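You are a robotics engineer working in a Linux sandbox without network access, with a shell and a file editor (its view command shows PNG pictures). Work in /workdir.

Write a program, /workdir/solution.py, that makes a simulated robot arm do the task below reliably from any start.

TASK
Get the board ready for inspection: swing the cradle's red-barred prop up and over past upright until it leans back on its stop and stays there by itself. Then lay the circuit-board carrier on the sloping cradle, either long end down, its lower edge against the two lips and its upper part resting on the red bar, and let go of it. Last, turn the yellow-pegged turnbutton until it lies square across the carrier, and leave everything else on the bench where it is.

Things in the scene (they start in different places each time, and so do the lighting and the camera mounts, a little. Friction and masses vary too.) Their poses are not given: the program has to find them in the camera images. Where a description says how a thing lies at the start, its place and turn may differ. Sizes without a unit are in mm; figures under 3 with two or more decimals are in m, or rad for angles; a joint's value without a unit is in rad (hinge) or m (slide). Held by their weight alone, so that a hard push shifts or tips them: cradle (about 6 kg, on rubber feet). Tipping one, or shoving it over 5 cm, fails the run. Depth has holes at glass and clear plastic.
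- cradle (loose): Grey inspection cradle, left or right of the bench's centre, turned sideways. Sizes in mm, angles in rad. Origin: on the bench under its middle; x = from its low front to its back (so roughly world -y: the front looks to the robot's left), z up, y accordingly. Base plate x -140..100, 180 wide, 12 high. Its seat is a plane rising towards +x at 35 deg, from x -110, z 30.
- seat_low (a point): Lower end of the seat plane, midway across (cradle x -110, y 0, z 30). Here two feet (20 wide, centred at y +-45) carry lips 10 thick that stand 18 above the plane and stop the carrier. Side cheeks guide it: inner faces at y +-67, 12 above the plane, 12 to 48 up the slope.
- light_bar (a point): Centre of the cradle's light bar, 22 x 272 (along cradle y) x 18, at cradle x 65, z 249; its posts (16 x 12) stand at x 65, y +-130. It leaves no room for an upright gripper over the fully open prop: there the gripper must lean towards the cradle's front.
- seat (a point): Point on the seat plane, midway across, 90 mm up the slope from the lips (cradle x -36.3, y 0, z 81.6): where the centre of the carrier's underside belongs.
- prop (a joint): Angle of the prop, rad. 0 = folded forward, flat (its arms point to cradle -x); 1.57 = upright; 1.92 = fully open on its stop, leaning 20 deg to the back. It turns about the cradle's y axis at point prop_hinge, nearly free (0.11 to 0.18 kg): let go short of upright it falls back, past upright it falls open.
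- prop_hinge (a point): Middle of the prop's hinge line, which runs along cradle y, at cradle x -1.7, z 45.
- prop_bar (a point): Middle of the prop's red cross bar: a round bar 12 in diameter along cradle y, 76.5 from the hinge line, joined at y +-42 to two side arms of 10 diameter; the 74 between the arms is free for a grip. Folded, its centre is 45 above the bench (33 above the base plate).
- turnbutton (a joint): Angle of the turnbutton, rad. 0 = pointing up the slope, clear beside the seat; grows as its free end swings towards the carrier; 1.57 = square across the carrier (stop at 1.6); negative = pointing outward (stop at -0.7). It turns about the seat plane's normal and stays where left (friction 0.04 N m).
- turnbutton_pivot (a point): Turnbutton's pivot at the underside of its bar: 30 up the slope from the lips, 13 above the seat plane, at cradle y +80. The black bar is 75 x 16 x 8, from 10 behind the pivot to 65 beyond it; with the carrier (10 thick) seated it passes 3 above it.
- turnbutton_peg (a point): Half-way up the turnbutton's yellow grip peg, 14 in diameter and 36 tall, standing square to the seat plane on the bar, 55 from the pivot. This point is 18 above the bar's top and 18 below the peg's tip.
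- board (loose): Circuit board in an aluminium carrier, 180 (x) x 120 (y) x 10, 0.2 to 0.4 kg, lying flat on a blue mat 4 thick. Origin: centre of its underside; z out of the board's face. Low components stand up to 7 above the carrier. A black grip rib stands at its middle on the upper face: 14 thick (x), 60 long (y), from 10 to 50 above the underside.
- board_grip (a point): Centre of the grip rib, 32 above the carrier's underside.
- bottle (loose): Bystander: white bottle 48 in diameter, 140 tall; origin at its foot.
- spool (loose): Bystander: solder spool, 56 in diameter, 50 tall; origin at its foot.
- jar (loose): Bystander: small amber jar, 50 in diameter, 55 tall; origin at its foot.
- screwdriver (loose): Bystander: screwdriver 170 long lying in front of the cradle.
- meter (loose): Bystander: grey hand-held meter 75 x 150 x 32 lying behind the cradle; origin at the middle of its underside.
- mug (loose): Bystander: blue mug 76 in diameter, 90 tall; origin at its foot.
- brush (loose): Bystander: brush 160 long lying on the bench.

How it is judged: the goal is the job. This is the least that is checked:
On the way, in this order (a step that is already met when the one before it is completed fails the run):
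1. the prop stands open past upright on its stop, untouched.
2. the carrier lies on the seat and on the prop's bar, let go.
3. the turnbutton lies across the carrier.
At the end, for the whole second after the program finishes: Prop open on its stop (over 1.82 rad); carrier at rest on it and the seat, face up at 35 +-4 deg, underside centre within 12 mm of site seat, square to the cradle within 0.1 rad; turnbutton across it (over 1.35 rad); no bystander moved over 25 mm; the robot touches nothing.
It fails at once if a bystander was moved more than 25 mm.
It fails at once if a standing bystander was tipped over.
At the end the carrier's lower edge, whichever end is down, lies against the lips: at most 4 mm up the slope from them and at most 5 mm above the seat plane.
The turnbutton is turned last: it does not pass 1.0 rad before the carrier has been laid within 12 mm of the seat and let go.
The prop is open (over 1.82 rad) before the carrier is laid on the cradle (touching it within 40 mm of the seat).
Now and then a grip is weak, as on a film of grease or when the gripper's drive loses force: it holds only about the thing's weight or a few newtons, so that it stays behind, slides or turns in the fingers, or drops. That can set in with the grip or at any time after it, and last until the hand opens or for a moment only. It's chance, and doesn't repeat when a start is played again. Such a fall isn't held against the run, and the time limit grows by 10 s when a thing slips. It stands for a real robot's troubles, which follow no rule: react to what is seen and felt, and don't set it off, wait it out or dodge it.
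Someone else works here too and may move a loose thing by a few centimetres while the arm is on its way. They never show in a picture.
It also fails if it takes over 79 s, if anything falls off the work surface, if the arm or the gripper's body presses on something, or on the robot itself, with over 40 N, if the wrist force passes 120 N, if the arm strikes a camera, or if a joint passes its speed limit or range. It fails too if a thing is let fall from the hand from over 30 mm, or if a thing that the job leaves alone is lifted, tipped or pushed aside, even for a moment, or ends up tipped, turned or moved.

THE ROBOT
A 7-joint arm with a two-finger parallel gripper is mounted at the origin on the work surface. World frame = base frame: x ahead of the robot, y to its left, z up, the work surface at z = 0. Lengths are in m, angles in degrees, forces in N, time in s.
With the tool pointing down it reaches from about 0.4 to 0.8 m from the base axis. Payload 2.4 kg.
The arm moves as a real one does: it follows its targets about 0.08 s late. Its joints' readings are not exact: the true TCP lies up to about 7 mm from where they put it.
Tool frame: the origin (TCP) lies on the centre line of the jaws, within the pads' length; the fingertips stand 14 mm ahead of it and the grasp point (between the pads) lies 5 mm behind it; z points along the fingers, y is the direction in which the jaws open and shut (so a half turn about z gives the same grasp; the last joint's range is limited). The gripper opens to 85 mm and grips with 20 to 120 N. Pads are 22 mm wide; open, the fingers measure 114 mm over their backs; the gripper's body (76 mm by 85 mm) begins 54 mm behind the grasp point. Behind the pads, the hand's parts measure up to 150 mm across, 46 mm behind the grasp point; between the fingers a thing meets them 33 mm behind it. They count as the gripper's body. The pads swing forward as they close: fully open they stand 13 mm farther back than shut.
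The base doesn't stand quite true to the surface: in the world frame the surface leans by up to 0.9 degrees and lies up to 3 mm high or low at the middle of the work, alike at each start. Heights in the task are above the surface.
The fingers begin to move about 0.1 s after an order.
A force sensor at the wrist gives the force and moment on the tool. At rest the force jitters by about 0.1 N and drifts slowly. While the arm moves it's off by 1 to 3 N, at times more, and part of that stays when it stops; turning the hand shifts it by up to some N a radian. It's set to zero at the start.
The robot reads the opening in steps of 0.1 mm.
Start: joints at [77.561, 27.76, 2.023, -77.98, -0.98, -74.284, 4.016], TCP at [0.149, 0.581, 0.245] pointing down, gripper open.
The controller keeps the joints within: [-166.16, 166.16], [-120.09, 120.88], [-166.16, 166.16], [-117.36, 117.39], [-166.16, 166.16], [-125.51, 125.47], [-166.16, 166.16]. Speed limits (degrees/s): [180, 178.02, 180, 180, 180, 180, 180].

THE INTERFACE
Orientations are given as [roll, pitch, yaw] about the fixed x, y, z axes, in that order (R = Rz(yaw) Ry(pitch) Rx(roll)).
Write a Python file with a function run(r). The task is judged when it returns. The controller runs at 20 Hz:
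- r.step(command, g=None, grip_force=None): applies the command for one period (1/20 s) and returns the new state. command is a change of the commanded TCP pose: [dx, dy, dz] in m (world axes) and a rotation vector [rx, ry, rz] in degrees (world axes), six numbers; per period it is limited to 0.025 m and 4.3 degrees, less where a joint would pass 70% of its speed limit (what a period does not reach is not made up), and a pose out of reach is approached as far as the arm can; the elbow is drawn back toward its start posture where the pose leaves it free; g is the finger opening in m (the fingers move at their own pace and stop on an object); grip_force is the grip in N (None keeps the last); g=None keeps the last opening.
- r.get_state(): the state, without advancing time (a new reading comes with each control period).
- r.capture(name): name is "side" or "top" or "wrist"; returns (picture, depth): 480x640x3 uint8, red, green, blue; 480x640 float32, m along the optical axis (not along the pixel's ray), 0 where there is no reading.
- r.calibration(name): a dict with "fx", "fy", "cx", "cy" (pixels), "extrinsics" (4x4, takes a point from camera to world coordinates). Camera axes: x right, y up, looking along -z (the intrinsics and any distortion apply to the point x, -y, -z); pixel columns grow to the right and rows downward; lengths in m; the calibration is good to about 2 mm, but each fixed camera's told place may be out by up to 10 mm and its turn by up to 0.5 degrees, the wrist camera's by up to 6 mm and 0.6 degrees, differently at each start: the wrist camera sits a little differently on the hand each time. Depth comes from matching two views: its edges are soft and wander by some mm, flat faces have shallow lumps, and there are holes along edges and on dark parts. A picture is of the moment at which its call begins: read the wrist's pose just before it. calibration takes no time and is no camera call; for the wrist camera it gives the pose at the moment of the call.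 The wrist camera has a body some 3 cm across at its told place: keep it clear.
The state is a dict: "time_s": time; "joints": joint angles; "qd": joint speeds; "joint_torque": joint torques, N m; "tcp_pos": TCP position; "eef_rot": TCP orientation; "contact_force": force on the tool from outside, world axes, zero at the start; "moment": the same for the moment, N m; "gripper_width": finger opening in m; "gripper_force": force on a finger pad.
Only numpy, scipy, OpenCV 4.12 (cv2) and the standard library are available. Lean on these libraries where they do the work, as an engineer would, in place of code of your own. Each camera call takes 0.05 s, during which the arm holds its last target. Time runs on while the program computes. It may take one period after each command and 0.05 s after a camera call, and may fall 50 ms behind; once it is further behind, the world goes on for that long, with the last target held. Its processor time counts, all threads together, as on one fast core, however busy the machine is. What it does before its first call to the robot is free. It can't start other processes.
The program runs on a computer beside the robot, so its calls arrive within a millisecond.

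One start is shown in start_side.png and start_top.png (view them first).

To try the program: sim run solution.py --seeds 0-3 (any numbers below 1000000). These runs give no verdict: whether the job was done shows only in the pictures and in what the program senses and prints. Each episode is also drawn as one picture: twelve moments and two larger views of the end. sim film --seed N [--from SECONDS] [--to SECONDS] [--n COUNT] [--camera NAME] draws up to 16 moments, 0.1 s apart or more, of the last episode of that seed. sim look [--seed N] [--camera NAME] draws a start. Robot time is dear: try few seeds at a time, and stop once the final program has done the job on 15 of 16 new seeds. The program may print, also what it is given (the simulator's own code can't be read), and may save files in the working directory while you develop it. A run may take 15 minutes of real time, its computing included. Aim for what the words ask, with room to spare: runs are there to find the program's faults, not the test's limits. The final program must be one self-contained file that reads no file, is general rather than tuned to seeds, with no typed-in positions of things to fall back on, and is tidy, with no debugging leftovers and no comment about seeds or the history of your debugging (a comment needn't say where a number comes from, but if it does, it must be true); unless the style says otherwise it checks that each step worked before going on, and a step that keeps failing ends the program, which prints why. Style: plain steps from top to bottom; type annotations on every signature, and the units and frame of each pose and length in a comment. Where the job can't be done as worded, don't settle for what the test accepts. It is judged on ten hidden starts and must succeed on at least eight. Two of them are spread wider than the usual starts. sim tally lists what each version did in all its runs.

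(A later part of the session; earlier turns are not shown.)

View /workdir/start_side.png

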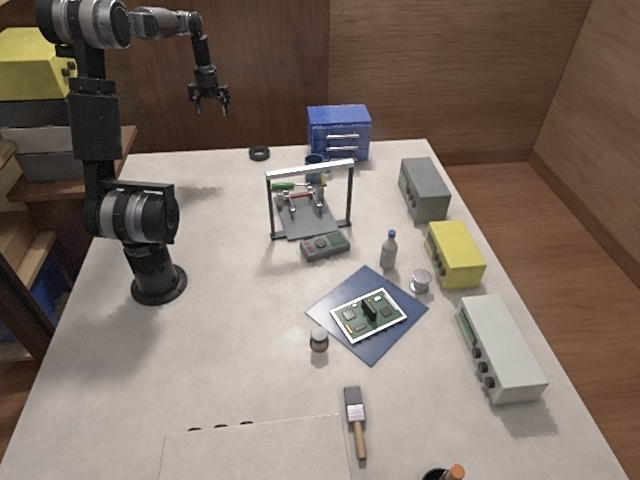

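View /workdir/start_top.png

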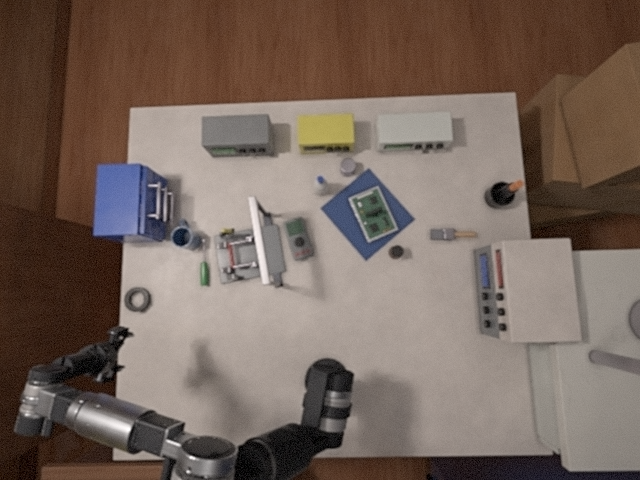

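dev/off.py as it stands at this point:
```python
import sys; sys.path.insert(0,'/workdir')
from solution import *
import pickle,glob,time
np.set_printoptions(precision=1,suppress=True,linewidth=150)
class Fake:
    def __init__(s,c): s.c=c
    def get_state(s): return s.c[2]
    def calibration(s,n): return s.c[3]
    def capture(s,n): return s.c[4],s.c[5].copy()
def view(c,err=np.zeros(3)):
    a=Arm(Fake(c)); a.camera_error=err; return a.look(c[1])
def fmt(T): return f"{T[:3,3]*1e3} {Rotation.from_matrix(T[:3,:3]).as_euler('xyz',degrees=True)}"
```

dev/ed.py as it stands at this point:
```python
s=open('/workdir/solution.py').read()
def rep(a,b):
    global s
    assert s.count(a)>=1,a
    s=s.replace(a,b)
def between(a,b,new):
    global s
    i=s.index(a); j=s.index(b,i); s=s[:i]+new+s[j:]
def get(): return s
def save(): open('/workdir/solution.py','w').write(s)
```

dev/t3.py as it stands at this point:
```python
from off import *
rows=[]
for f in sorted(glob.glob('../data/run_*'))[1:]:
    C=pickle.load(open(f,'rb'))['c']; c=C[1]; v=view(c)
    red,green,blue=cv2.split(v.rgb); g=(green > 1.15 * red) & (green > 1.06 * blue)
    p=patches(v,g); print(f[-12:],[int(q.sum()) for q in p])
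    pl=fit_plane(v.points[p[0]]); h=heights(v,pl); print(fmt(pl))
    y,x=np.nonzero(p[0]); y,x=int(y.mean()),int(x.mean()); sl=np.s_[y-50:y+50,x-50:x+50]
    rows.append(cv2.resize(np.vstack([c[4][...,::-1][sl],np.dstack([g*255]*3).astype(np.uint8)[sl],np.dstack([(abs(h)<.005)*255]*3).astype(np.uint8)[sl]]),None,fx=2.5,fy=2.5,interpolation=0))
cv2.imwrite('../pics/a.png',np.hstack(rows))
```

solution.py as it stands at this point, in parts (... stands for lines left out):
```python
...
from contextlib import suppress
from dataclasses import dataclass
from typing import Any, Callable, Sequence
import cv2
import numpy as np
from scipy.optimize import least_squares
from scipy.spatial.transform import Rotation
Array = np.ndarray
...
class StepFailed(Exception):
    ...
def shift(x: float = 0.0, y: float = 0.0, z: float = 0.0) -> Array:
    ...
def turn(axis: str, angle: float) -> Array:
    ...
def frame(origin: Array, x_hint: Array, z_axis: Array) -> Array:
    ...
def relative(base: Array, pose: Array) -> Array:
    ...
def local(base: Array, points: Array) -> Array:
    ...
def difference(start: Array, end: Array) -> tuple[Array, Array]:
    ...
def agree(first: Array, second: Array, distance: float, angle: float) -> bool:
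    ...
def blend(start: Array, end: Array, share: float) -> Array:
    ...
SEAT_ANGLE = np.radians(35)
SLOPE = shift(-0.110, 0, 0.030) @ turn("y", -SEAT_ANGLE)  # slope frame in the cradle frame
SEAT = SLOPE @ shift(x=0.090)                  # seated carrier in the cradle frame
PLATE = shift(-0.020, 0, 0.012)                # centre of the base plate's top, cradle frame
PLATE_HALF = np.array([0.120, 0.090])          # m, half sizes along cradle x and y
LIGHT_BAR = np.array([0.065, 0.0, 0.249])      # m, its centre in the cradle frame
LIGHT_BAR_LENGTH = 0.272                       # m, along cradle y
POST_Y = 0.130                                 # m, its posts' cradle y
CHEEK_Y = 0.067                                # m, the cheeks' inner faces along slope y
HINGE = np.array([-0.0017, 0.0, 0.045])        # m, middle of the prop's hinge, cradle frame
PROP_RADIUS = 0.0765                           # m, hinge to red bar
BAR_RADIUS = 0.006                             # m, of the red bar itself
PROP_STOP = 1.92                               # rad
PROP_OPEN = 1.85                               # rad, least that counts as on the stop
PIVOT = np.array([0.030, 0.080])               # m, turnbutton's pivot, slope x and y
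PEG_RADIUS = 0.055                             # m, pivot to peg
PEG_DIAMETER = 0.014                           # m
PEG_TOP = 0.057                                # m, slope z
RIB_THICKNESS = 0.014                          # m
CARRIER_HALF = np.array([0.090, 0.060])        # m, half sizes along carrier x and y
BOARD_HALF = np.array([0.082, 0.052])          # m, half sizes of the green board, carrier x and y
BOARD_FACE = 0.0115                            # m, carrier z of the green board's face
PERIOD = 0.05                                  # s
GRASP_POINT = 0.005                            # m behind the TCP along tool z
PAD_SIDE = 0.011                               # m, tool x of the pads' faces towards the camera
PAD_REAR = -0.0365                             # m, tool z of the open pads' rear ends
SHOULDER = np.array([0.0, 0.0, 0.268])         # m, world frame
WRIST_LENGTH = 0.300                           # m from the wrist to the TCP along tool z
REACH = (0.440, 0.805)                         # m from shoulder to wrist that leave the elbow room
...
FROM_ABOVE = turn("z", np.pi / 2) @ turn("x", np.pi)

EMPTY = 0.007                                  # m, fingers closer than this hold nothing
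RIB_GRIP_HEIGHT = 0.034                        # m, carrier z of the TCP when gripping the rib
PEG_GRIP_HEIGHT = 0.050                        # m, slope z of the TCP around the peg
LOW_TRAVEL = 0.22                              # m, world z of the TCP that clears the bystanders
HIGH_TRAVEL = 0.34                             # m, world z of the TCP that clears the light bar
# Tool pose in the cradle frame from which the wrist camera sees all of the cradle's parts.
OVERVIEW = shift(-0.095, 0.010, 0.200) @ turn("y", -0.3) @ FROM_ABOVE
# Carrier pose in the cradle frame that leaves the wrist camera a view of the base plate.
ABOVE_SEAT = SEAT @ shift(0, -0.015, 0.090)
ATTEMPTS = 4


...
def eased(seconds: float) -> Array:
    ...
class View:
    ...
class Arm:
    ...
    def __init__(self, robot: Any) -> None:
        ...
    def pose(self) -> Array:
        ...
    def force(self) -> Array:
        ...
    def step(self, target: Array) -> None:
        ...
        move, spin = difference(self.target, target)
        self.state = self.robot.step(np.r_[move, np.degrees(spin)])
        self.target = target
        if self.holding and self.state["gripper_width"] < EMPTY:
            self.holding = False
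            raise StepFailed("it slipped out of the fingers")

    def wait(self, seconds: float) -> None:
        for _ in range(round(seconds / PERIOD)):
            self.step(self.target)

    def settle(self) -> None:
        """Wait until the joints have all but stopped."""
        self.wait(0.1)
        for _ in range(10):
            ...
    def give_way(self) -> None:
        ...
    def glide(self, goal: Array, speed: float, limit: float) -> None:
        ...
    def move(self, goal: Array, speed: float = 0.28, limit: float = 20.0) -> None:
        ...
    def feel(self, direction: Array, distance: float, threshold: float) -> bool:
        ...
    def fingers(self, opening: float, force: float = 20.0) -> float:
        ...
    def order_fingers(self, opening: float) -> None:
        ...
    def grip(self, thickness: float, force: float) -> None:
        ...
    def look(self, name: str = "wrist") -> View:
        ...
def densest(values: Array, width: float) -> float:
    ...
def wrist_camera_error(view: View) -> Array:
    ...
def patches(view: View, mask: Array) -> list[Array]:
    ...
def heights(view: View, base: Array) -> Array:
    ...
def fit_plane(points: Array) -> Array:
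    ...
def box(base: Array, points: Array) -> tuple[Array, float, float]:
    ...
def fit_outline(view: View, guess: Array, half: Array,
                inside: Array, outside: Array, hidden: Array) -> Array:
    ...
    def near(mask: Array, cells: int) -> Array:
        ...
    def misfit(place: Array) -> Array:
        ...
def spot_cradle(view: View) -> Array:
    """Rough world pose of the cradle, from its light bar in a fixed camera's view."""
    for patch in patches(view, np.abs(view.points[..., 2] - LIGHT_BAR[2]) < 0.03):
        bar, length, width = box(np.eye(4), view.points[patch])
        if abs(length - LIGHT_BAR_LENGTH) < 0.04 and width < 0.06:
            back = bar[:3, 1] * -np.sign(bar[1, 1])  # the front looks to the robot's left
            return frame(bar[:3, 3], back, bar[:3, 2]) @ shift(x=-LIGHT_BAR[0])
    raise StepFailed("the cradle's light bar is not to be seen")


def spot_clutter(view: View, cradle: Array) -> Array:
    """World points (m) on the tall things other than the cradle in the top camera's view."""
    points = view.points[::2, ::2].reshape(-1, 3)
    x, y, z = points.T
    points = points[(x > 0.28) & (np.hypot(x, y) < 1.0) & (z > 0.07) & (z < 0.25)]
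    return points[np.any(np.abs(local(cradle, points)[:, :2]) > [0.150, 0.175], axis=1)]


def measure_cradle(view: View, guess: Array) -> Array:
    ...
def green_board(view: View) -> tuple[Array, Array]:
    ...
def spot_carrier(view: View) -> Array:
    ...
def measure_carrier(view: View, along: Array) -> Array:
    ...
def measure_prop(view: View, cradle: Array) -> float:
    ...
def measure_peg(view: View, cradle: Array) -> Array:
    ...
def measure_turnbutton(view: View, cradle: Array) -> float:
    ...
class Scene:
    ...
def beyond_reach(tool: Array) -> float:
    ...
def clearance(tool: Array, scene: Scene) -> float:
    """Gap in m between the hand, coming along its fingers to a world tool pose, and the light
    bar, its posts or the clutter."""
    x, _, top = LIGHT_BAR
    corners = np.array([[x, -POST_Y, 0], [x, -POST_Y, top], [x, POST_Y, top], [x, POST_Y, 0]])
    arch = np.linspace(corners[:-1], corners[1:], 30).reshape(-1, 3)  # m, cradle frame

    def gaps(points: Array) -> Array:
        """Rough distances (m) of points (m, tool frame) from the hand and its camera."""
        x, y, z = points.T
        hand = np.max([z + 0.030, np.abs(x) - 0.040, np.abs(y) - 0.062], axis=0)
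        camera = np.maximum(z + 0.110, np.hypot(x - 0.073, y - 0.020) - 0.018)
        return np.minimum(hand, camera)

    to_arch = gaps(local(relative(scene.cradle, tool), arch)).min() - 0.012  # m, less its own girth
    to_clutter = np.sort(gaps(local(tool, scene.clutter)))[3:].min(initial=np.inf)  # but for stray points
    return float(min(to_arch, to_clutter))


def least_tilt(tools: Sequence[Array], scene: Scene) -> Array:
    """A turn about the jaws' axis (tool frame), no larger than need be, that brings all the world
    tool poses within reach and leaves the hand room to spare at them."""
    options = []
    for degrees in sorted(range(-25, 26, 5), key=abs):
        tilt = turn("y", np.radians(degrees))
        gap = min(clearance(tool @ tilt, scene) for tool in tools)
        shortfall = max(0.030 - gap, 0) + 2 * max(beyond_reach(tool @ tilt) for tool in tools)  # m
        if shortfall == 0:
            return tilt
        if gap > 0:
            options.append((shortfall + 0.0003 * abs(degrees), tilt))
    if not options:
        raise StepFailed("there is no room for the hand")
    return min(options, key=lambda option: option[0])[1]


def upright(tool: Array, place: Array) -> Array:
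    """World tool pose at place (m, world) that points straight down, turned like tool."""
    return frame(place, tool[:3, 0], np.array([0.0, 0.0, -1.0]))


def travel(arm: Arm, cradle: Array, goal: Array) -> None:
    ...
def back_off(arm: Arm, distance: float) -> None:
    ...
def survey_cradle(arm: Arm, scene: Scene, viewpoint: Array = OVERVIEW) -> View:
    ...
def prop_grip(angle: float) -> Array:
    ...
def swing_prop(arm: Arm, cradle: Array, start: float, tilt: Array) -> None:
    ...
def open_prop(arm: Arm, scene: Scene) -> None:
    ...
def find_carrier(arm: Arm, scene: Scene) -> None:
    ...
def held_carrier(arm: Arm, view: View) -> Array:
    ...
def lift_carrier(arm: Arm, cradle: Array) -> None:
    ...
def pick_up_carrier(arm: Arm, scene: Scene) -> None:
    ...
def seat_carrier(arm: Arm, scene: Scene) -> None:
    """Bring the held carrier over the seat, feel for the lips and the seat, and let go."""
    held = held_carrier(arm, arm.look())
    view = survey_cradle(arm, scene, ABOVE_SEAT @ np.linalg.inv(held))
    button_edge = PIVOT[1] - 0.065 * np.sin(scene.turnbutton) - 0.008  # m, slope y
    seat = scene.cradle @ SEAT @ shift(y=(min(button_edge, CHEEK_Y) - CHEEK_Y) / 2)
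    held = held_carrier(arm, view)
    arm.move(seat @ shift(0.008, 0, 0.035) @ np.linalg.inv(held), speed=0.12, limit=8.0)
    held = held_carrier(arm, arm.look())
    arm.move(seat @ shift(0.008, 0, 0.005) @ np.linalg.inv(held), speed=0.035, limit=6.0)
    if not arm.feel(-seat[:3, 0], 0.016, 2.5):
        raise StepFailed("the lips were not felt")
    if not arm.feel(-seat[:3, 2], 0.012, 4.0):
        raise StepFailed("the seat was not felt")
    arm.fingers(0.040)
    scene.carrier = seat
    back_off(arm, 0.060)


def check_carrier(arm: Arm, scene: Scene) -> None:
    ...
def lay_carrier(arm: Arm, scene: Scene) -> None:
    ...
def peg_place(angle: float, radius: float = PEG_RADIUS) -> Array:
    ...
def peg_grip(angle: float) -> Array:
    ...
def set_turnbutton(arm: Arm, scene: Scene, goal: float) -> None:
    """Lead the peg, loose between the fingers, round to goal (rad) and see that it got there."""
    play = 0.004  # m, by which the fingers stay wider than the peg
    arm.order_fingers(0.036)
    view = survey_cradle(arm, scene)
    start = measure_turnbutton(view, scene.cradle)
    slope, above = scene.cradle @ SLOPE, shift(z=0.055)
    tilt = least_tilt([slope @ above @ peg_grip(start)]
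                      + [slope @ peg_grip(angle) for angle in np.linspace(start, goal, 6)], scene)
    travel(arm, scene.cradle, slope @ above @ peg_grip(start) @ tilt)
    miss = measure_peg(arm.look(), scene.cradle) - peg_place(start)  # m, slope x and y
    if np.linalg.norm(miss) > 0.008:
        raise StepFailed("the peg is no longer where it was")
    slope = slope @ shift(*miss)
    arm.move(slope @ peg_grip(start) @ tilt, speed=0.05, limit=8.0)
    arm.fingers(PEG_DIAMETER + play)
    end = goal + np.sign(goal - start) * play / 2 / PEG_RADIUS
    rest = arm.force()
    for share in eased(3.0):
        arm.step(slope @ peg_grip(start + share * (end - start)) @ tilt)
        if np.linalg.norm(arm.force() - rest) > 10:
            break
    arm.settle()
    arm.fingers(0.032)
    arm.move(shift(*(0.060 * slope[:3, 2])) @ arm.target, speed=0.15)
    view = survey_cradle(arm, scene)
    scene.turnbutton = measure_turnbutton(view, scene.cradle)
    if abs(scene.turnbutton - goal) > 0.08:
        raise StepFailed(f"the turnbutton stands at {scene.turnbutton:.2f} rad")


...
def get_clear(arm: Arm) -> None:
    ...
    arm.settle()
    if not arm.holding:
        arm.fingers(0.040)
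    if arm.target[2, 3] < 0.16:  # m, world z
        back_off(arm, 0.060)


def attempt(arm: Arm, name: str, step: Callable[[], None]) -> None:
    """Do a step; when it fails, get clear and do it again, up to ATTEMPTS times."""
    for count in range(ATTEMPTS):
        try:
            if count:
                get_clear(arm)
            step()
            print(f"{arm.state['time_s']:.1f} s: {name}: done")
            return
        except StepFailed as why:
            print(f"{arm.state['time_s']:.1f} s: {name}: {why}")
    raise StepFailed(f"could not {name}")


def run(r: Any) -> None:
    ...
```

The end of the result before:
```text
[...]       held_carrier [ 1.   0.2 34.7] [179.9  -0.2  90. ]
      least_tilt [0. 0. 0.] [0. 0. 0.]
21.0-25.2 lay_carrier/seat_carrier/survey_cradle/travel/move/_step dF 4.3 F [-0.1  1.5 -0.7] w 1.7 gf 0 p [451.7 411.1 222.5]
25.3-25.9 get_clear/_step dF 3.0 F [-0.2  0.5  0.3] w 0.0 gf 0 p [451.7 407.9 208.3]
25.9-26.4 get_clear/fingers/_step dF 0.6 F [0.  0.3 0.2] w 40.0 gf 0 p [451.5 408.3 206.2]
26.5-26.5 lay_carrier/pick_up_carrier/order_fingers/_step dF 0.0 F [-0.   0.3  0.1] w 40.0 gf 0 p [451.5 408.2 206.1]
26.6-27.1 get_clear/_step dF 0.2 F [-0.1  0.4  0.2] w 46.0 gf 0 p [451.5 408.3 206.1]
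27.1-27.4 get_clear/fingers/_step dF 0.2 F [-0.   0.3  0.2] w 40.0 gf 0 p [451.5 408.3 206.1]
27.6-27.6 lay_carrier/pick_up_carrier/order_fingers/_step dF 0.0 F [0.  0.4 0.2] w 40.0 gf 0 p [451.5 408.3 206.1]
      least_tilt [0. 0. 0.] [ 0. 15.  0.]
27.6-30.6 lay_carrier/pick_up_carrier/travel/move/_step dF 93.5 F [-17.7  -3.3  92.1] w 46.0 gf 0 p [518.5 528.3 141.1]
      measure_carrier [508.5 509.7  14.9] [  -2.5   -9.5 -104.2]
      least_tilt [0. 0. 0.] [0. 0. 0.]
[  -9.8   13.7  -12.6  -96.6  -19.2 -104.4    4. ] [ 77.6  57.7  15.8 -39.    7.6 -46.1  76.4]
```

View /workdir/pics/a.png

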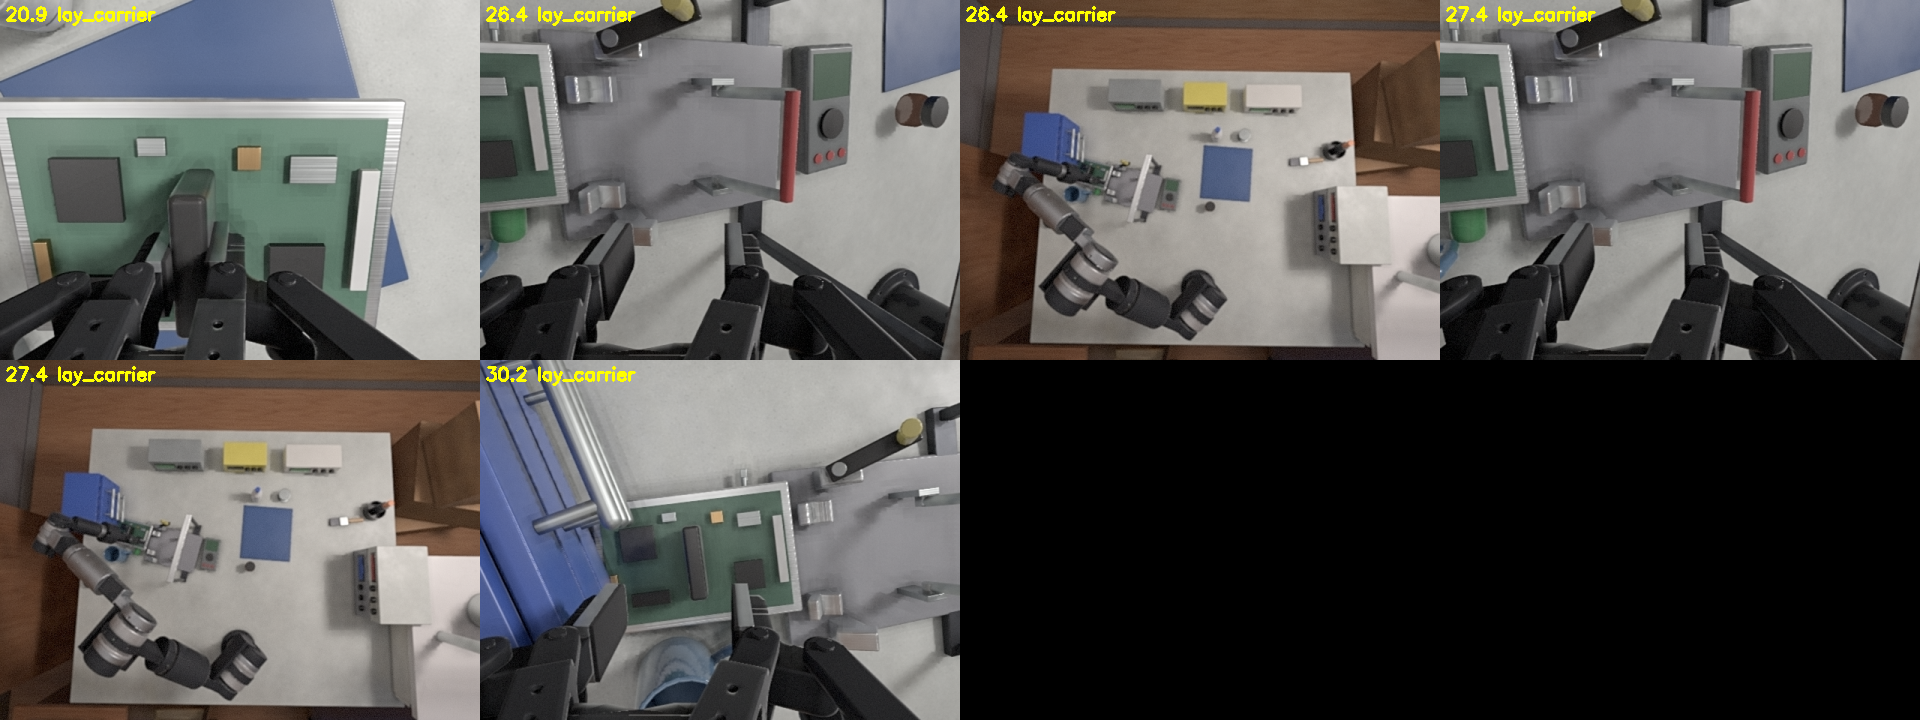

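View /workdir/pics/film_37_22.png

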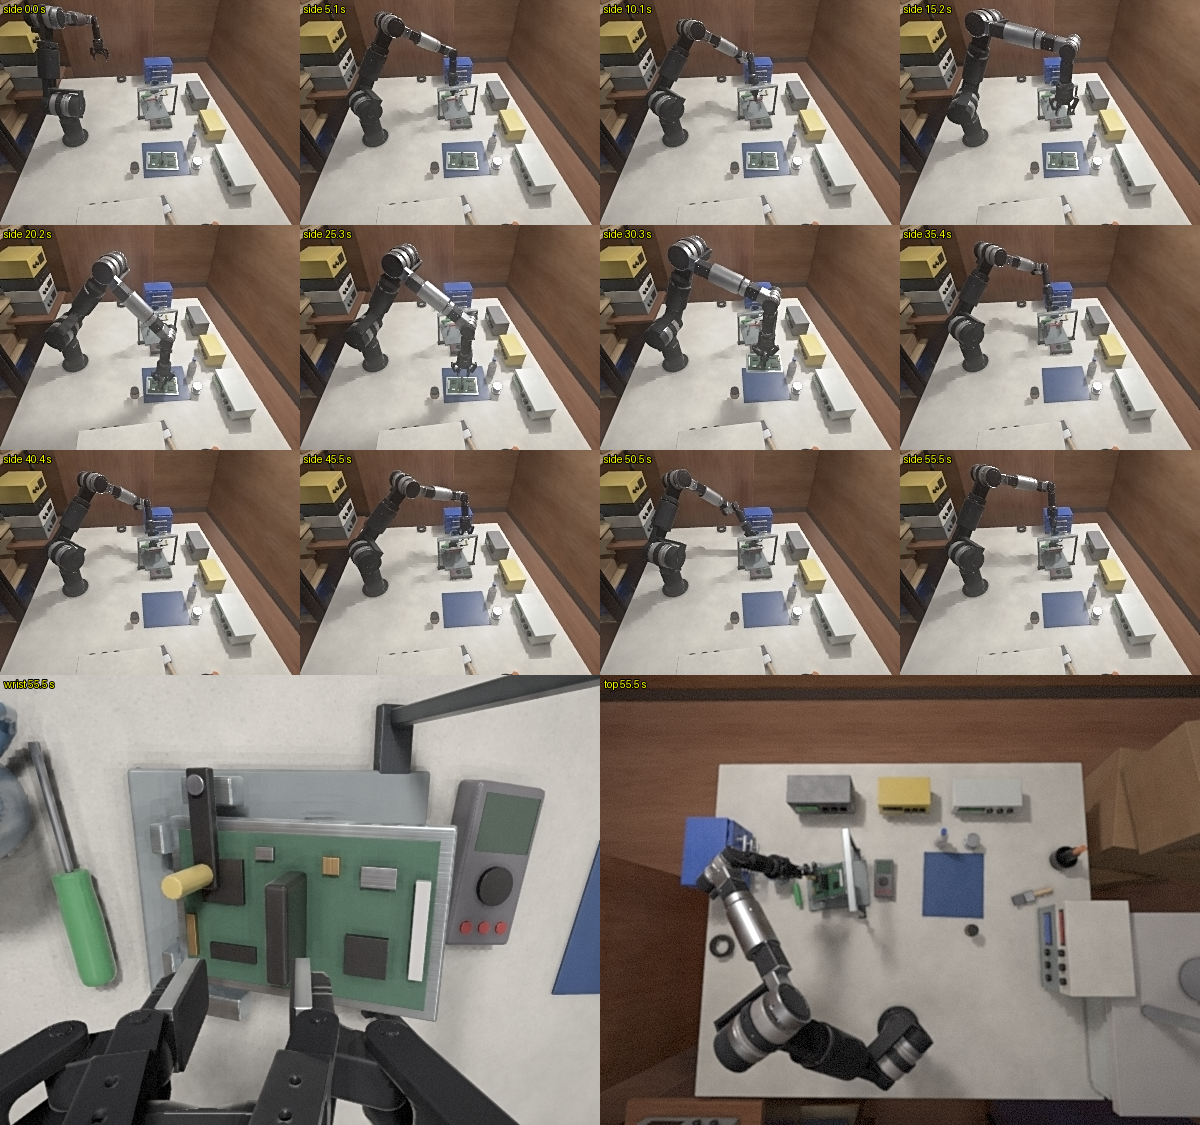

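```bash
cd /workdir/dev; cat > t10.py <<'E'
from off import *
L=pickle.load(open('../data/run_1799221440318283190.pkl','rb')); C=L['c']
v=view(C[1]); cr=spot_cradle(v); cl=spot_clutter(v,cr); err=wrist_camera_error(view(C[0]))
w=view(C[-1],err); s=L['s'][-1][1]; T=shift(*s['tcp_pos']); T[:3,:3]=Rotation.from_euler('xyz',s['eef_rot'],degrees=True).as_matrix()
W=w.points[::2,::2].reshape(-1,3); W=W[(W[:,2]>.05)&(local(w.tool,W)[:,2]>.02)]
print(clearance(T,Scene(cr,None,cl)),clearance(T,Scene(cr,None,W)))
A=v.points.reshape(-1,3); A=A[np.isfinite(A[:,2])]
im=np.full((600,1600,3),255,np.uint8)
for P,col in ((W,(0,0,255)),(A,(0,0,0))):
    for p in P[(abs(P[:,0]-.58)<.14)&(abs(P[:,1]-.55)<.2)&(P[:,2]>.03)]:
        cv2.circle(im,(int((p[1]-.35)*2000),int(580-p[2]*2000)),1,col,-1)
        if p[2]>.12: cv2.circle(im,(int(800+(p[1]-.35)*2000),int(580-(p[0]-.44)*2000)),1,col,-1)
cv2.imwrite('../pics/a.png',im)
E
python3 t10.py
```

View /workdir/pics/a.png

```text
0.0045058986863232425 -0.0010583635084970844
```

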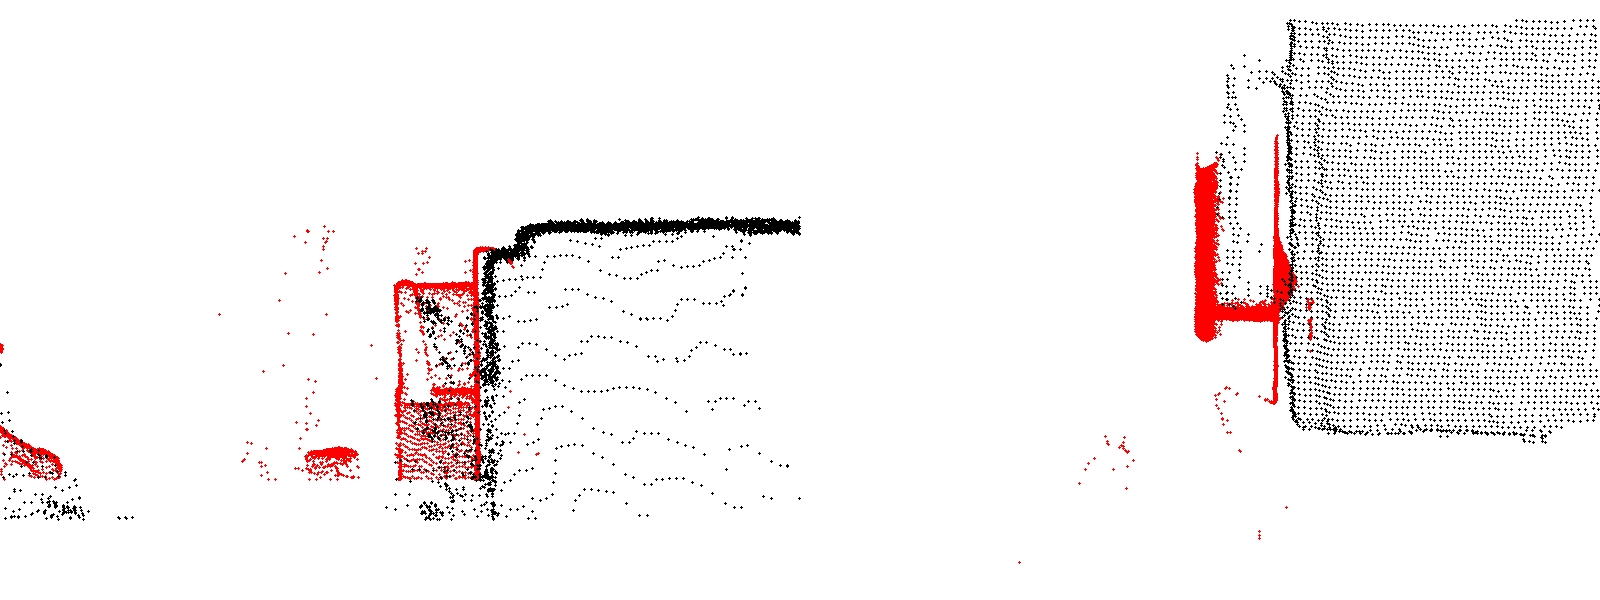

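```bash
cd /workdir/dev; python3 - <<'E'
from ed import *
between("    options = []\n    for degrees","def upright(",'''    best, least = None, np.inf
    for degrees in sorted(range(-25, 26, 5), key=abs):
        tilt = turn("y", np.radians(degrees))
        gap = min(clearance(tool @ tilt, scene) for tool in tools)
        shortfall = max(AMPLE_GAP - gap, 0) + 2 * max(beyond_reach(tool @ tilt) for tool in tools)  # m
        if shortfall == 0:
            return tilt
        cost = shortfall + 0.0003 * abs(degrees)
        if gap > LEAST_GAP and cost < least:
            best, least = tilt, cost
    if best is None:
        raise StepFailed("there is no room for the hand")
    return best


''')
rep("# Tool pose in the cradle frame from which","""LEAST_GAP = 0.012                              # m round the hand; covers a fixed camera's error
AMPLE_GAP = 0.030                              # m round the hand
# Tool pose in the cradle frame from which""")
rep("    to_clutter = np.sort(gaps(local(tool, scene.clutter)))[3:].min(initial=np.inf)  # but for stray points\n",
    "    to_clutter = np.sort(gaps(local(tool, scene.clutter)))[3:].min(initial=np.inf)  # m, less strays\n")
rep("end = goal + np.sign(goal - start) * play / 2 / PEG_RADIUS","end = goal + np.sign(goal - start) * 0.7 * play / PEG_RADIUS  # rad; the peg trails the hand")
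rep("in the top camera's view","in a fixed camera's view")
rep("    def wait(self, seconds: float) -> None:\n",'    def wait(self, seconds: float) -> None:\n        """Hold the commanded pose."""\n')
rep("    button_edge = PIVOT[1]","    # Aim midway between the near cheek and the far one or the turnbutton's tip, if that is closer.\n    button_edge = PIVOT[1]")
rep("    held = held_carrier(arm, view)\n","    held = held_carrier(arm, view)\n    # Come down 8 mm up the slope from the lips, looking once more at how the carrier is held.\n")
i=get().index("def attempt("); tail=get()[i:]
rep(tail,'''def attempt(name: str, step: Callable[..., None], arm: Arm, *details: Any) -> None:
    """Do step(arm, *details); when it fails, get clear and do it again, up to ATTEMPTS times."""
    for count in range(ATTEMPTS):
        try:
            if count:
                get_clear(arm)
            step(arm, *details)
            print(f"{arm.state['time_s']:.1f} s: {name}: done")
            return
        except StepFailed as why:
            print(f"{arm.state['time_s']:.1f} s: {name}: {why}")
    raise StepFailed(f"could not {name}")


def survey_bench(arm: Arm) -> Scene:
    """Check the wrist camera against the open fingers, and find things with a fixed camera."""
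    for name in ("top", "top", "side"):
        try:
            arm.camera_error += wrist_camera_error(arm.look())
            view = arm.look(name)
            cradle = spot_cradle(view)
            return Scene(cradle, spot_carrier(view), spot_clutter(view, cradle))
        except StepFailed as why:
            print(f"{arm.state['time_s']:.1f} s: survey the bench: {why}")
    raise StepFailed("could not survey the bench")


def run(r: Any) -> None:
    """Do the job with the robot r."""
    arm = Arm(r)
    try:
        scene = survey_bench(arm)
        attempt("open the prop", open_prop, arm, scene)
        if scene.turnbutton > 0.2:  # rad; its tip would be in the carrier's way
            attempt("clear the turnbutton", set_turnbutton, arm, scene, -0.1)
        attempt("lay the carrier", lay_carrier, arm, scene)
        attempt("turn the turnbutton", set_turnbutton, arm, scene, np.pi / 2)
        attempt("see the carrier still seated", check_carrier, arm, scene)
        print(f"finished, with the turnbutton at {scene.turnbutton:.2f} rad")
    except StepFailed as why:
        print(f"stopped: {why}")
''')
save()
E
cat > t11.py <<'E'
from off import *
import solution
d=solution.densest; n=[]
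def d2(v,w):
    o=d(v,w); n.append(int((abs(v-o)<w/2).sum())); return o
solution.densest=d2; seen=set()
for f in sorted(glob.glob('../data/run_*')):
    C=pickle.load(open(f,'rb'))['c']; n.clear(); e=(wrist_camera_error(view(C[0]))*1e3).round(0)
    if tuple(e) not in seen: seen.add(tuple(e)); print(e,n)
E
python3 t11.py; cd ..; sed -n 320,556p solution.py; sim run solution.py --seeds 100-107
```

```text
[-3. -4. -1.] [1658, 2137, 469, 143]
[-4.  1.  0.] [1735, 1872, 696, 147]
[-2.  1.  2.] [1591, 1912, 670, 131]
[-3. -1. -4.] [1645, 2194, 707, 118]
[-4.  2.  3.] [1691, 1950, 707, 114]
[-3.  1. -4.] [1192, 2144, 769, 124]
[-4.  1.  2.] [1795, 1931, 715, 118]
[ 2.  3. -1.] [1568, 1866, 796, 71]
[-1. -3. -0.] [1600, 2148, 597, 136]
[ 2.  0. -4.] [1706, 2140, 879, 129]
[-2. -1.  3.] [1701, 2111, 602, 101]
[-3.  1. -5.] [1551, 1957, 893, 187]
[1. 0. 4.] [1484, 2225, 590, 94]
    return [labels == i + 1 for i in np.argsort(-areas)[:5] if areas[i] > 60]


def heights(view: View, base: Array) -> Array:
    """Each pixel's z in m in the frame of base (a world pose)."""
    return cv2.transform(view.points, np.linalg.inv(base)[2:3])


def fit_plane(points: Array) -> Array:
    """World pose (z up) of the plane that most of the world points (m) lie in."""
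    points = points[::1 + len(points) // 3000].astype(float)
    kept = points
    for _ in range(5):
        centre = kept.mean(axis=0)
        axes = np.linalg.svd(kept - centre, full_matrices=False)[2]
        distance = np.abs((points - centre) @ axes[2])
        kept = points[distance < max(0.001, 2 * np.median(distance))]
    return frame(centre, axes[0], np.copysign(1, axes[2, 2]) * axes[2])


def box(base: Array, points: Array) -> tuple[Array, float, float]:
    """Smallest rectangle round world points in base's xy plane: its world pose (x along its
    length), its length and its width in m."""
    centre, (length, width), degrees = cv2.minAreaRect(local(base, points)[:, :2].astype(np.float32))
    if length < width:
        length, width, degrees = width, length, degrees + 90
    return base @ shift(*centre) @ turn("z", np.radians(degrees)), length, width


def fit_outline(view: View, guess: Array, half: Array,
                inside: Array, outside: Array, hidden: Array) -> Array:
    """World pose of a rectangle with half sizes in m, found by sliding and turning guess (world)
    in its own plane on to the border between the pixel masks inside and outside. Near the mask
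    hidden, something stands in the way and the border does not count."""
    cell, reach = 0.001, 200  # m per cell, and cells either side of guess, of a map of the plane
    to_pixels = view.projection @ guess[:, [0, 1, 3]] @ np.array(
        [[cell, 0, -cell * reach], [0, cell, -cell * reach], [0, 0, 1]])
    inside, outside, hidden = (
        cv2.warpPerspective(mask.astype(np.uint8), to_pixels, (2 * reach, 2 * reach),
                            flags=cv2.INTER_NEAREST | cv2.WARP_INVERSE_MAP) > 0
        for mask in (inside, outside, hidden))

    def near(mask: Array, cells: int) -> Array:
        return cv2.dilate(mask.astype(np.uint8), np.ones((2 * cells + 1,) * 2, np.uint8)) > 0

    edge = inside & near(~inside, 1) & near(outside, 2) & ~near(hidden, 3)
    rows, columns = np.nonzero(edge)
    if len(rows) < 60:
        raise StepFailed("too little of an outline is to be seen")
    spots = (np.c_[columns, rows] - reach) * cell
    fall = cv2.GaussianBlur(outside.astype(np.float32) - inside, (0, 0), 3)
    outward = np.c_[cv2.Sobel(fall, -1, 1, 0)[edge], cv2.Sobel(fall, -1, 0, 1)[edge]]
    axis = np.argmax(np.abs(outward), axis=1)
    index = np.arange(len(spots))
    side = np.sign(outward[index, axis])

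    def misfit(place: Array) -> Array:
        """Distance (m) of each edge cell from its side of the rectangle at place (m, m, rad)."""
        cos, sin = np.cos(place[2]), np.sin(place[2])
        turned = (spots - place[:2]) @ np.array([[cos, -sin], [sin, cos]])
        return side * turned[index, axis] - half[axis] + cell / 2

    place = np.zeros(3)
    for scale in (0.020, 0.005, 0.0015):  # m
        place = least_squares(misfit, place, loss="cauchy", f_scale=scale, x_scale=[1, 1, 10],
                              max_nfev=20).x
    fits = np.bincount(axis[np.abs(misfit(place)) < 0.0025], minlength=2)
    if fits.min() < 25 or fits.sum() < 150:  # cells
        raise StepFailed("the outline seen does not fit")
    return guess @ shift(*place[:2]) @ turn("z", place[2])


def spot_cradle(view: View) -> Array:
    """Rough world pose of the cradle, from its light bar in a fixed camera's view."""
    for patch in patches(view, np.abs(view.points[..., 2] - LIGHT_BAR[2]) < 0.03):
        bar, length, width = box(np.eye(4), view.points[patch])
        if abs(length - LIGHT_BAR_LENGTH) < 0.04 and width < 0.06:
            back = bar[:3, 1] * -np.sign(bar[1, 1])  # the front looks to the robot's left
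            return frame(bar[:3, 3], back, bar[:3, 2]) @ shift(x=-LIGHT_BAR[0])
    raise StepFailed("the cradle's light bar is not to be seen")


def spot_clutter(view: View, cradle: Array) -> Array:
    """World points (m) on the tall things other than the cradle in a fixed camera's view."""
    points = view.points[::2, ::2].reshape(-1, 3)
    x, y, z = points.T
    points = points[(x > 0.28) & (np.hypot(x, y) < 1.0) & (z > 0.07) & (z < 0.25)]
    return points[np.any(np.abs(local(cradle, points)[:, :2]) > [0.150, 0.175], axis=1)]


def measure_cradle(view: View, guess: Array) -> Array:
    """World pose of the cradle, from its base plate in a wrist view and a rough world pose."""
    plate = guess @ PLATE
    points = view.points[::3, ::3].reshape(-1, 3)
    inside = local(plate, points)
    over = np.all(np.abs(inside) < [*PLATE_HALF, 0.025], axis=1)
    level = densest(inside[over, 2], 0.004)
    plane = fit_plane(points[over & (np.abs(inside[:, 2] - level) < 0.004)])
    plate = frame(plate[:3, 3], plate[:3, 0], plane[:3, 2])
    plate = plate @ shift(z=local(plate, plane[:3, 3])[2])
    height = heights(view, plate)
    plate = fit_outline(view, plate, PLATE_HALF, height > -0.006, height <= -0.006, height > 0.004)
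    return plate @ np.linalg.inv(PLATE)


def green_board(view: View) -> tuple[Array, Array]:
    """Rough world pose of the face of the carrier's green board in any view, and its pixel mask."""
    red, green, blue = cv2.split(view.rgb)
    greenish = (green > 1.07 * red) & (green > 1.02 * blue)
    for patch in patches(view, greenish):
        if np.median(green[patch] ** 2 / (red[patch] * blue[patch])) < 1.13:
            continue  # only a tinted grey
        # The rib and glare cut the green into pieces; the flat face round them joins them up.
        plane = fit_plane(view.points[patch])
        for face in patches(view, np.abs(heights(view, plane)) < 0.005):
            if (face & patch).sum() > patch.sum() / 3:
                mask = face & (patch | np.any(patches(view, face & greenish), axis=0))
                plane = fit_plane(view.points[mask])
                for extent in (mask, face):
                    board, length, width = box(plane, view.points[extent])
                    if 0.125 < length < 0.20 and 0.05 < width < 0.14 and board[2, 2] > 0.5:
                        return board, mask
    raise StepFailed("the carrier's face is not to be seen")


def spot_carrier(view: View) -> Array:
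    """Rough world pose of the carrier in any view."""
    return green_board(view)[0] @ shift(z=-BOARD_FACE)


def measure_carrier(view: View, along: Array) -> Array:
    """World pose of the carrier in a wrist view, its x axis on the side of the world vector along."""
    board, mask = green_board(view)
    hull = np.zeros(mask.shape, np.uint8)
    cv2.fillConvexPoly(hull, cv2.convexHull(cv2.findNonZero(mask.astype(np.uint8))), 1)
    height = heights(view, board)
    green_edge = BOARD_HALF, mask, (hull == 0) & (height < 0.003), height > 0.003
    frame_edge = CARRIER_HALF, height > -0.006, height <= -0.006, height > 0.004
    fits = []
    for edge in (green_edge, frame_edge):
        with suppress(StepFailed):
            fits.append(fit_outline(view, board, *edge))
    if not fits:
        raise StepFailed("the carrier's outline is not to be seen")
    # The green edge is the sharper, but glare can shift it; the step in depth does not mind glare.
    board = fits[0] if agree(fits[0], fits[-1], 0.004, 0.04) else fits[-1]
    return board @ turn("z", np.pi * (board[:3, 0] @ along < 0)) @ shift(z=-BOARD_FACE)


def measure_prop(view: View, cradle: Array) -> float:
    """The prop's angle in rad, from its red bar in a wrist view."""
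    red, green, blue = cv2.split(view.rgb)
    points = view.points[(red > 1.25 * green) & (red > 1.25 * blue)]
    rays = points - view.camera[:3, 3]
    centres = points + 0.8 * BAR_RADIUS * rays / np.linalg.norm(rays, axis=1, keepdims=True)
    x, y, z = (local(cradle, centres) - HINGE).T
    on_arc = (np.abs(np.hypot(x, z) - PROP_RADIUS) < 0.008) & (np.abs(y) < 0.035)
    if on_arc.sum() < 100:
        raise StepFailed("the prop's red bar is not to be seen")
    return float(np.median(np.arctan2(z, -x)[on_arc]))


def measure_peg(view: View, cradle: Array) -> Array:
    """Centre of the yellow peg's tip in a wrist view: m, slope x and y."""
    red, green, blue = cv2.split(view.rgb)
    points = local(cradle @ SLOPE, view.points[(red > 1.14 * blue) & (green > 1.11 * blue)])
    radius = np.linalg.norm(points[:, :2] - PIVOT, axis=1)
    peg = points[(np.abs(radius - PEG_RADIUS) < 0.025) & (np.abs(points[:, 2] - PEG_TOP) < 0.006)]
    if len(peg) < 60:
        raise StepFailed("the turnbutton's yellow peg is not to be seen")
    return peg[peg[:, 2] > densest(peg[:, 2], 0.002) - 0.002, :2].mean(axis=0)


def measure_turnbutton(view: View, cradle: Array) -> float:
    """The turnbutton's angle in rad, in a wrist view."""
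    x, y = measure_peg(view, cradle) - PIVOT
    return float(np.arctan2(-y, x))


# ---------------------------------------------------------------- getting about

@dataclass
class Scene:
    """What was last seen."""
    cradle: Array            # world pose
    carrier: Array           # world pose where it last lay
    clutter: Array           # m, world points on the tall things that stand round the cradle
    turnbutton: float = 0.0  # rad


def beyond_reach(tool: Array) -> float:
    """By how many m a world tool pose puts the wrist too near the shoulder or too far from it."""
    distance = np.linalg.norm(tool[:3, 3] - WRIST_LENGTH * tool[:3, 2] - SHOULDER)
    return float(max(REACH[0] - distance, distance - REACH[1], 0.0))


def clearance(tool: Array, scene: Scene) -> float:
    """Gap in m between the hand, coming along its fingers to a world tool pose, and the light
    bar, its posts or the clutter."""
    x, _, top = LIGHT_BAR
    corners = np.array([[x, -POST_Y, 0], [x, -POST_Y, top], [x, POST_Y, top], [x, POST_Y, 0]])
    arch = np.linspace(corners[:-1], corners[1:], 30).reshape(-1, 3)  # m, cradle frame

    def gaps(points: Array) -> Array:
        """Rough distances (m) of points (m, tool frame) from the hand and its camera."""
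        x, y, z = points.T
        hand = np.max([z + 0.030, np.abs(x) - 0.040, np.abs(y) - 0.062], axis=0)
        camera = np.maximum(z + 0.110, np.hypot(x - 0.073, y - 0.020) - 0.018)
        return np.minimum(hand, camera)

    to_arch = gaps(local(relative(scene.cradle, tool), arch)).min() - 0.012  # m, less its own girth
    to_clutter = np.sort(gaps(local(tool, scene.clutter)))[3:].min(initial=np.inf)  # m, less strays
    return float(min(to_arch, to_clutter))


def least_tilt(tools: Sequence[Array], scene: Scene) -> Array:
    """A turn about the jaws' axis (tool frame), no larger than need be, that brings all the world
    tool poses within reach and leaves the hand room to spare at them."""
    best, least = None, np.inf
    for degrees in sorted(range(-25, 26, 5), key=abs):
        tilt = turn("y", np.radians(degrees))
        gap = min(clearance(tool @ tilt, scene) for tool in tools)
        shortfall = max(AMPLE_GAP - gap, 0) + 2 * max(beyond_reach(tool @ tilt) for tool in tools)  # m
        if shortfall == 0:
            return tilt
        cost = shortfall + 0.0003 * abs(degrees)
        if gap > LEAST_GAP and cost < least:
            best, least = tilt, cost
    if best is None:
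        raise StepFailed("there is no room for the hand")
    return best


def upright(tool: Array, place: Array) -> Array:
    """World tool pose at place (m, world) that points straight down, turned like tool."""
    return frame(place, tool[:3, 0], np.array([0.0, 0.0, -1.0]))

seed 100: ran (55.75 s)
  peaks (forces smoothed over 0.04 s; joint_speed as a share of its limit): {'wrist_N': 11.02, 'joint_speed': 0.32}
  printed:
    14.1 s: open the prop: done
    24.6 s: lay the carrier: the carrier slid in the fingers
    42.8 s: lay the carrier: done
    53.5 s: turn the turnbutton: done
    54.4 s: see the carrier still seated: done
    finished, with the turnbutton at 1.57 rad
seed 101: ran (46.6 s)
  peaks (forces smoothed over 0.04 s; joint_speed as a share of its limit): {'wrist_N': 9.15, 'joint_speed': 0.36}
  printed:
    11.9 s: open the prop: done
    33.0 s: lay the carrier: done
    44.4 s: turn the turnbutton: done
    45.2 s: see the carrier still seated: done
    finished, with the turnbutton at 1.56 rad
seed 102: ran (43.85 s)
  peaks (forces smoothed over 0.04 s; joint_speed as a share of its limit): {'wrist_N': 10.09, 'joint_speed': 0.31}
  printed:
    13.4 s: open the prop: done
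    30.4 s: lay the carrier: done
    41.6 s: turn the turnbutton: done
    42.5 s: see the carrier still seated: done
    finished, with the turnbutton at 1.57 rad
seed 103: ran (56.95 s)
  peaks (forces smoothed over 0.04 s; joint_speed as a share of its limit): {'wrist_N': 9.61, 'joint_speed': 0.35}
  printed:
    11.6 s: open the prop: done
    22.6 s: clear the turnbutton: done
    44.2 s: lay the carrier: done
    54.8 s: turn the turnbutton: done
    55.6 s: see the carrier still seated: done
    finished, with the turnbutton at 1.57 rad
seed 104: ran (44.9 s)
  peaks (forces smoothed over 0.04 s; joint_speed as a share of its limit): {'wrist_N': 9.36, 'joint_speed': 0.32}
  printed:
    13.8 s: open the prop: done
    31.6 s: lay the carrier: done
    42.7 s: turn the turnbutton: done
    43.5 s: see the carrier still seated: done
    finished, with the turnbutton at 1.57 rad
seed 105: ran (52.35 s)
  peaks (forces smoothed over 0.04 s; joint_speed as a share of its limit): {'wrist_N': 16.49, 'joint_speed': 0.39}
  printed:
    13.1 s: open the prop: done
    24.1 s: lay the carrier: the carrier slid in the fingers
    39.8 s: lay the carrier: done
    50.1 s: turn the turnbutton: done
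    51.0 s: see the carrier still seated: done
    finished, with the turnbutton at 1.56 rad
seed 106: ran (49.2 s)
  peaks (forces smoothed over 0.04 s; joint_speed as a share of its limit): {'wrist_N': 8.92, 'joint_speed': 0.5}
  printed:
    12.0 s: open the prop: done
    20.4 s: lay the carrier: the carrier slid in the fingers
    36.5 s: lay the carrier: done
    47.0 s: turn the turnbutton: done
    47.9 s: see the carrier still seated: done
    finished, with the turnbutton at 1.57 rad
seed 107: ran (46.4 s)
  peaks (forces smoothed over 0.04 s; joint_speed as a share of its limit): {'wrist_N': 14.84, 'joint_speed': 0.41}
  printed:
    14.3 s: open the prop: done
    33.9 s: lay the carrier: done
    44.2 s: turn the turnbutton: done
    45.0 s: see the carrier still seated: done
    finished, with the turnbutton at 1.56 rad
seed 100 drawn, picture: /workdir/pics/film_45_100.png
seed 101 drawn, picture: /workdir/pics/film_45_101.png
seed 102 drawn, picture: /workdir/pics/film_45_102.png
seed 103 drawn, picture: /workdir/pics/film_45_103.png
seed 104 drawn, picture: /workdir/pics/film_45_104.png
seed 105 drawn, picture: /workdir/pics/film_45_105.png
seed 106 drawn, picture: /workdir/pics/film_45_106.png
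seed 107 drawn, picture: /workdir/pics/film_45_107.png
8 run
```

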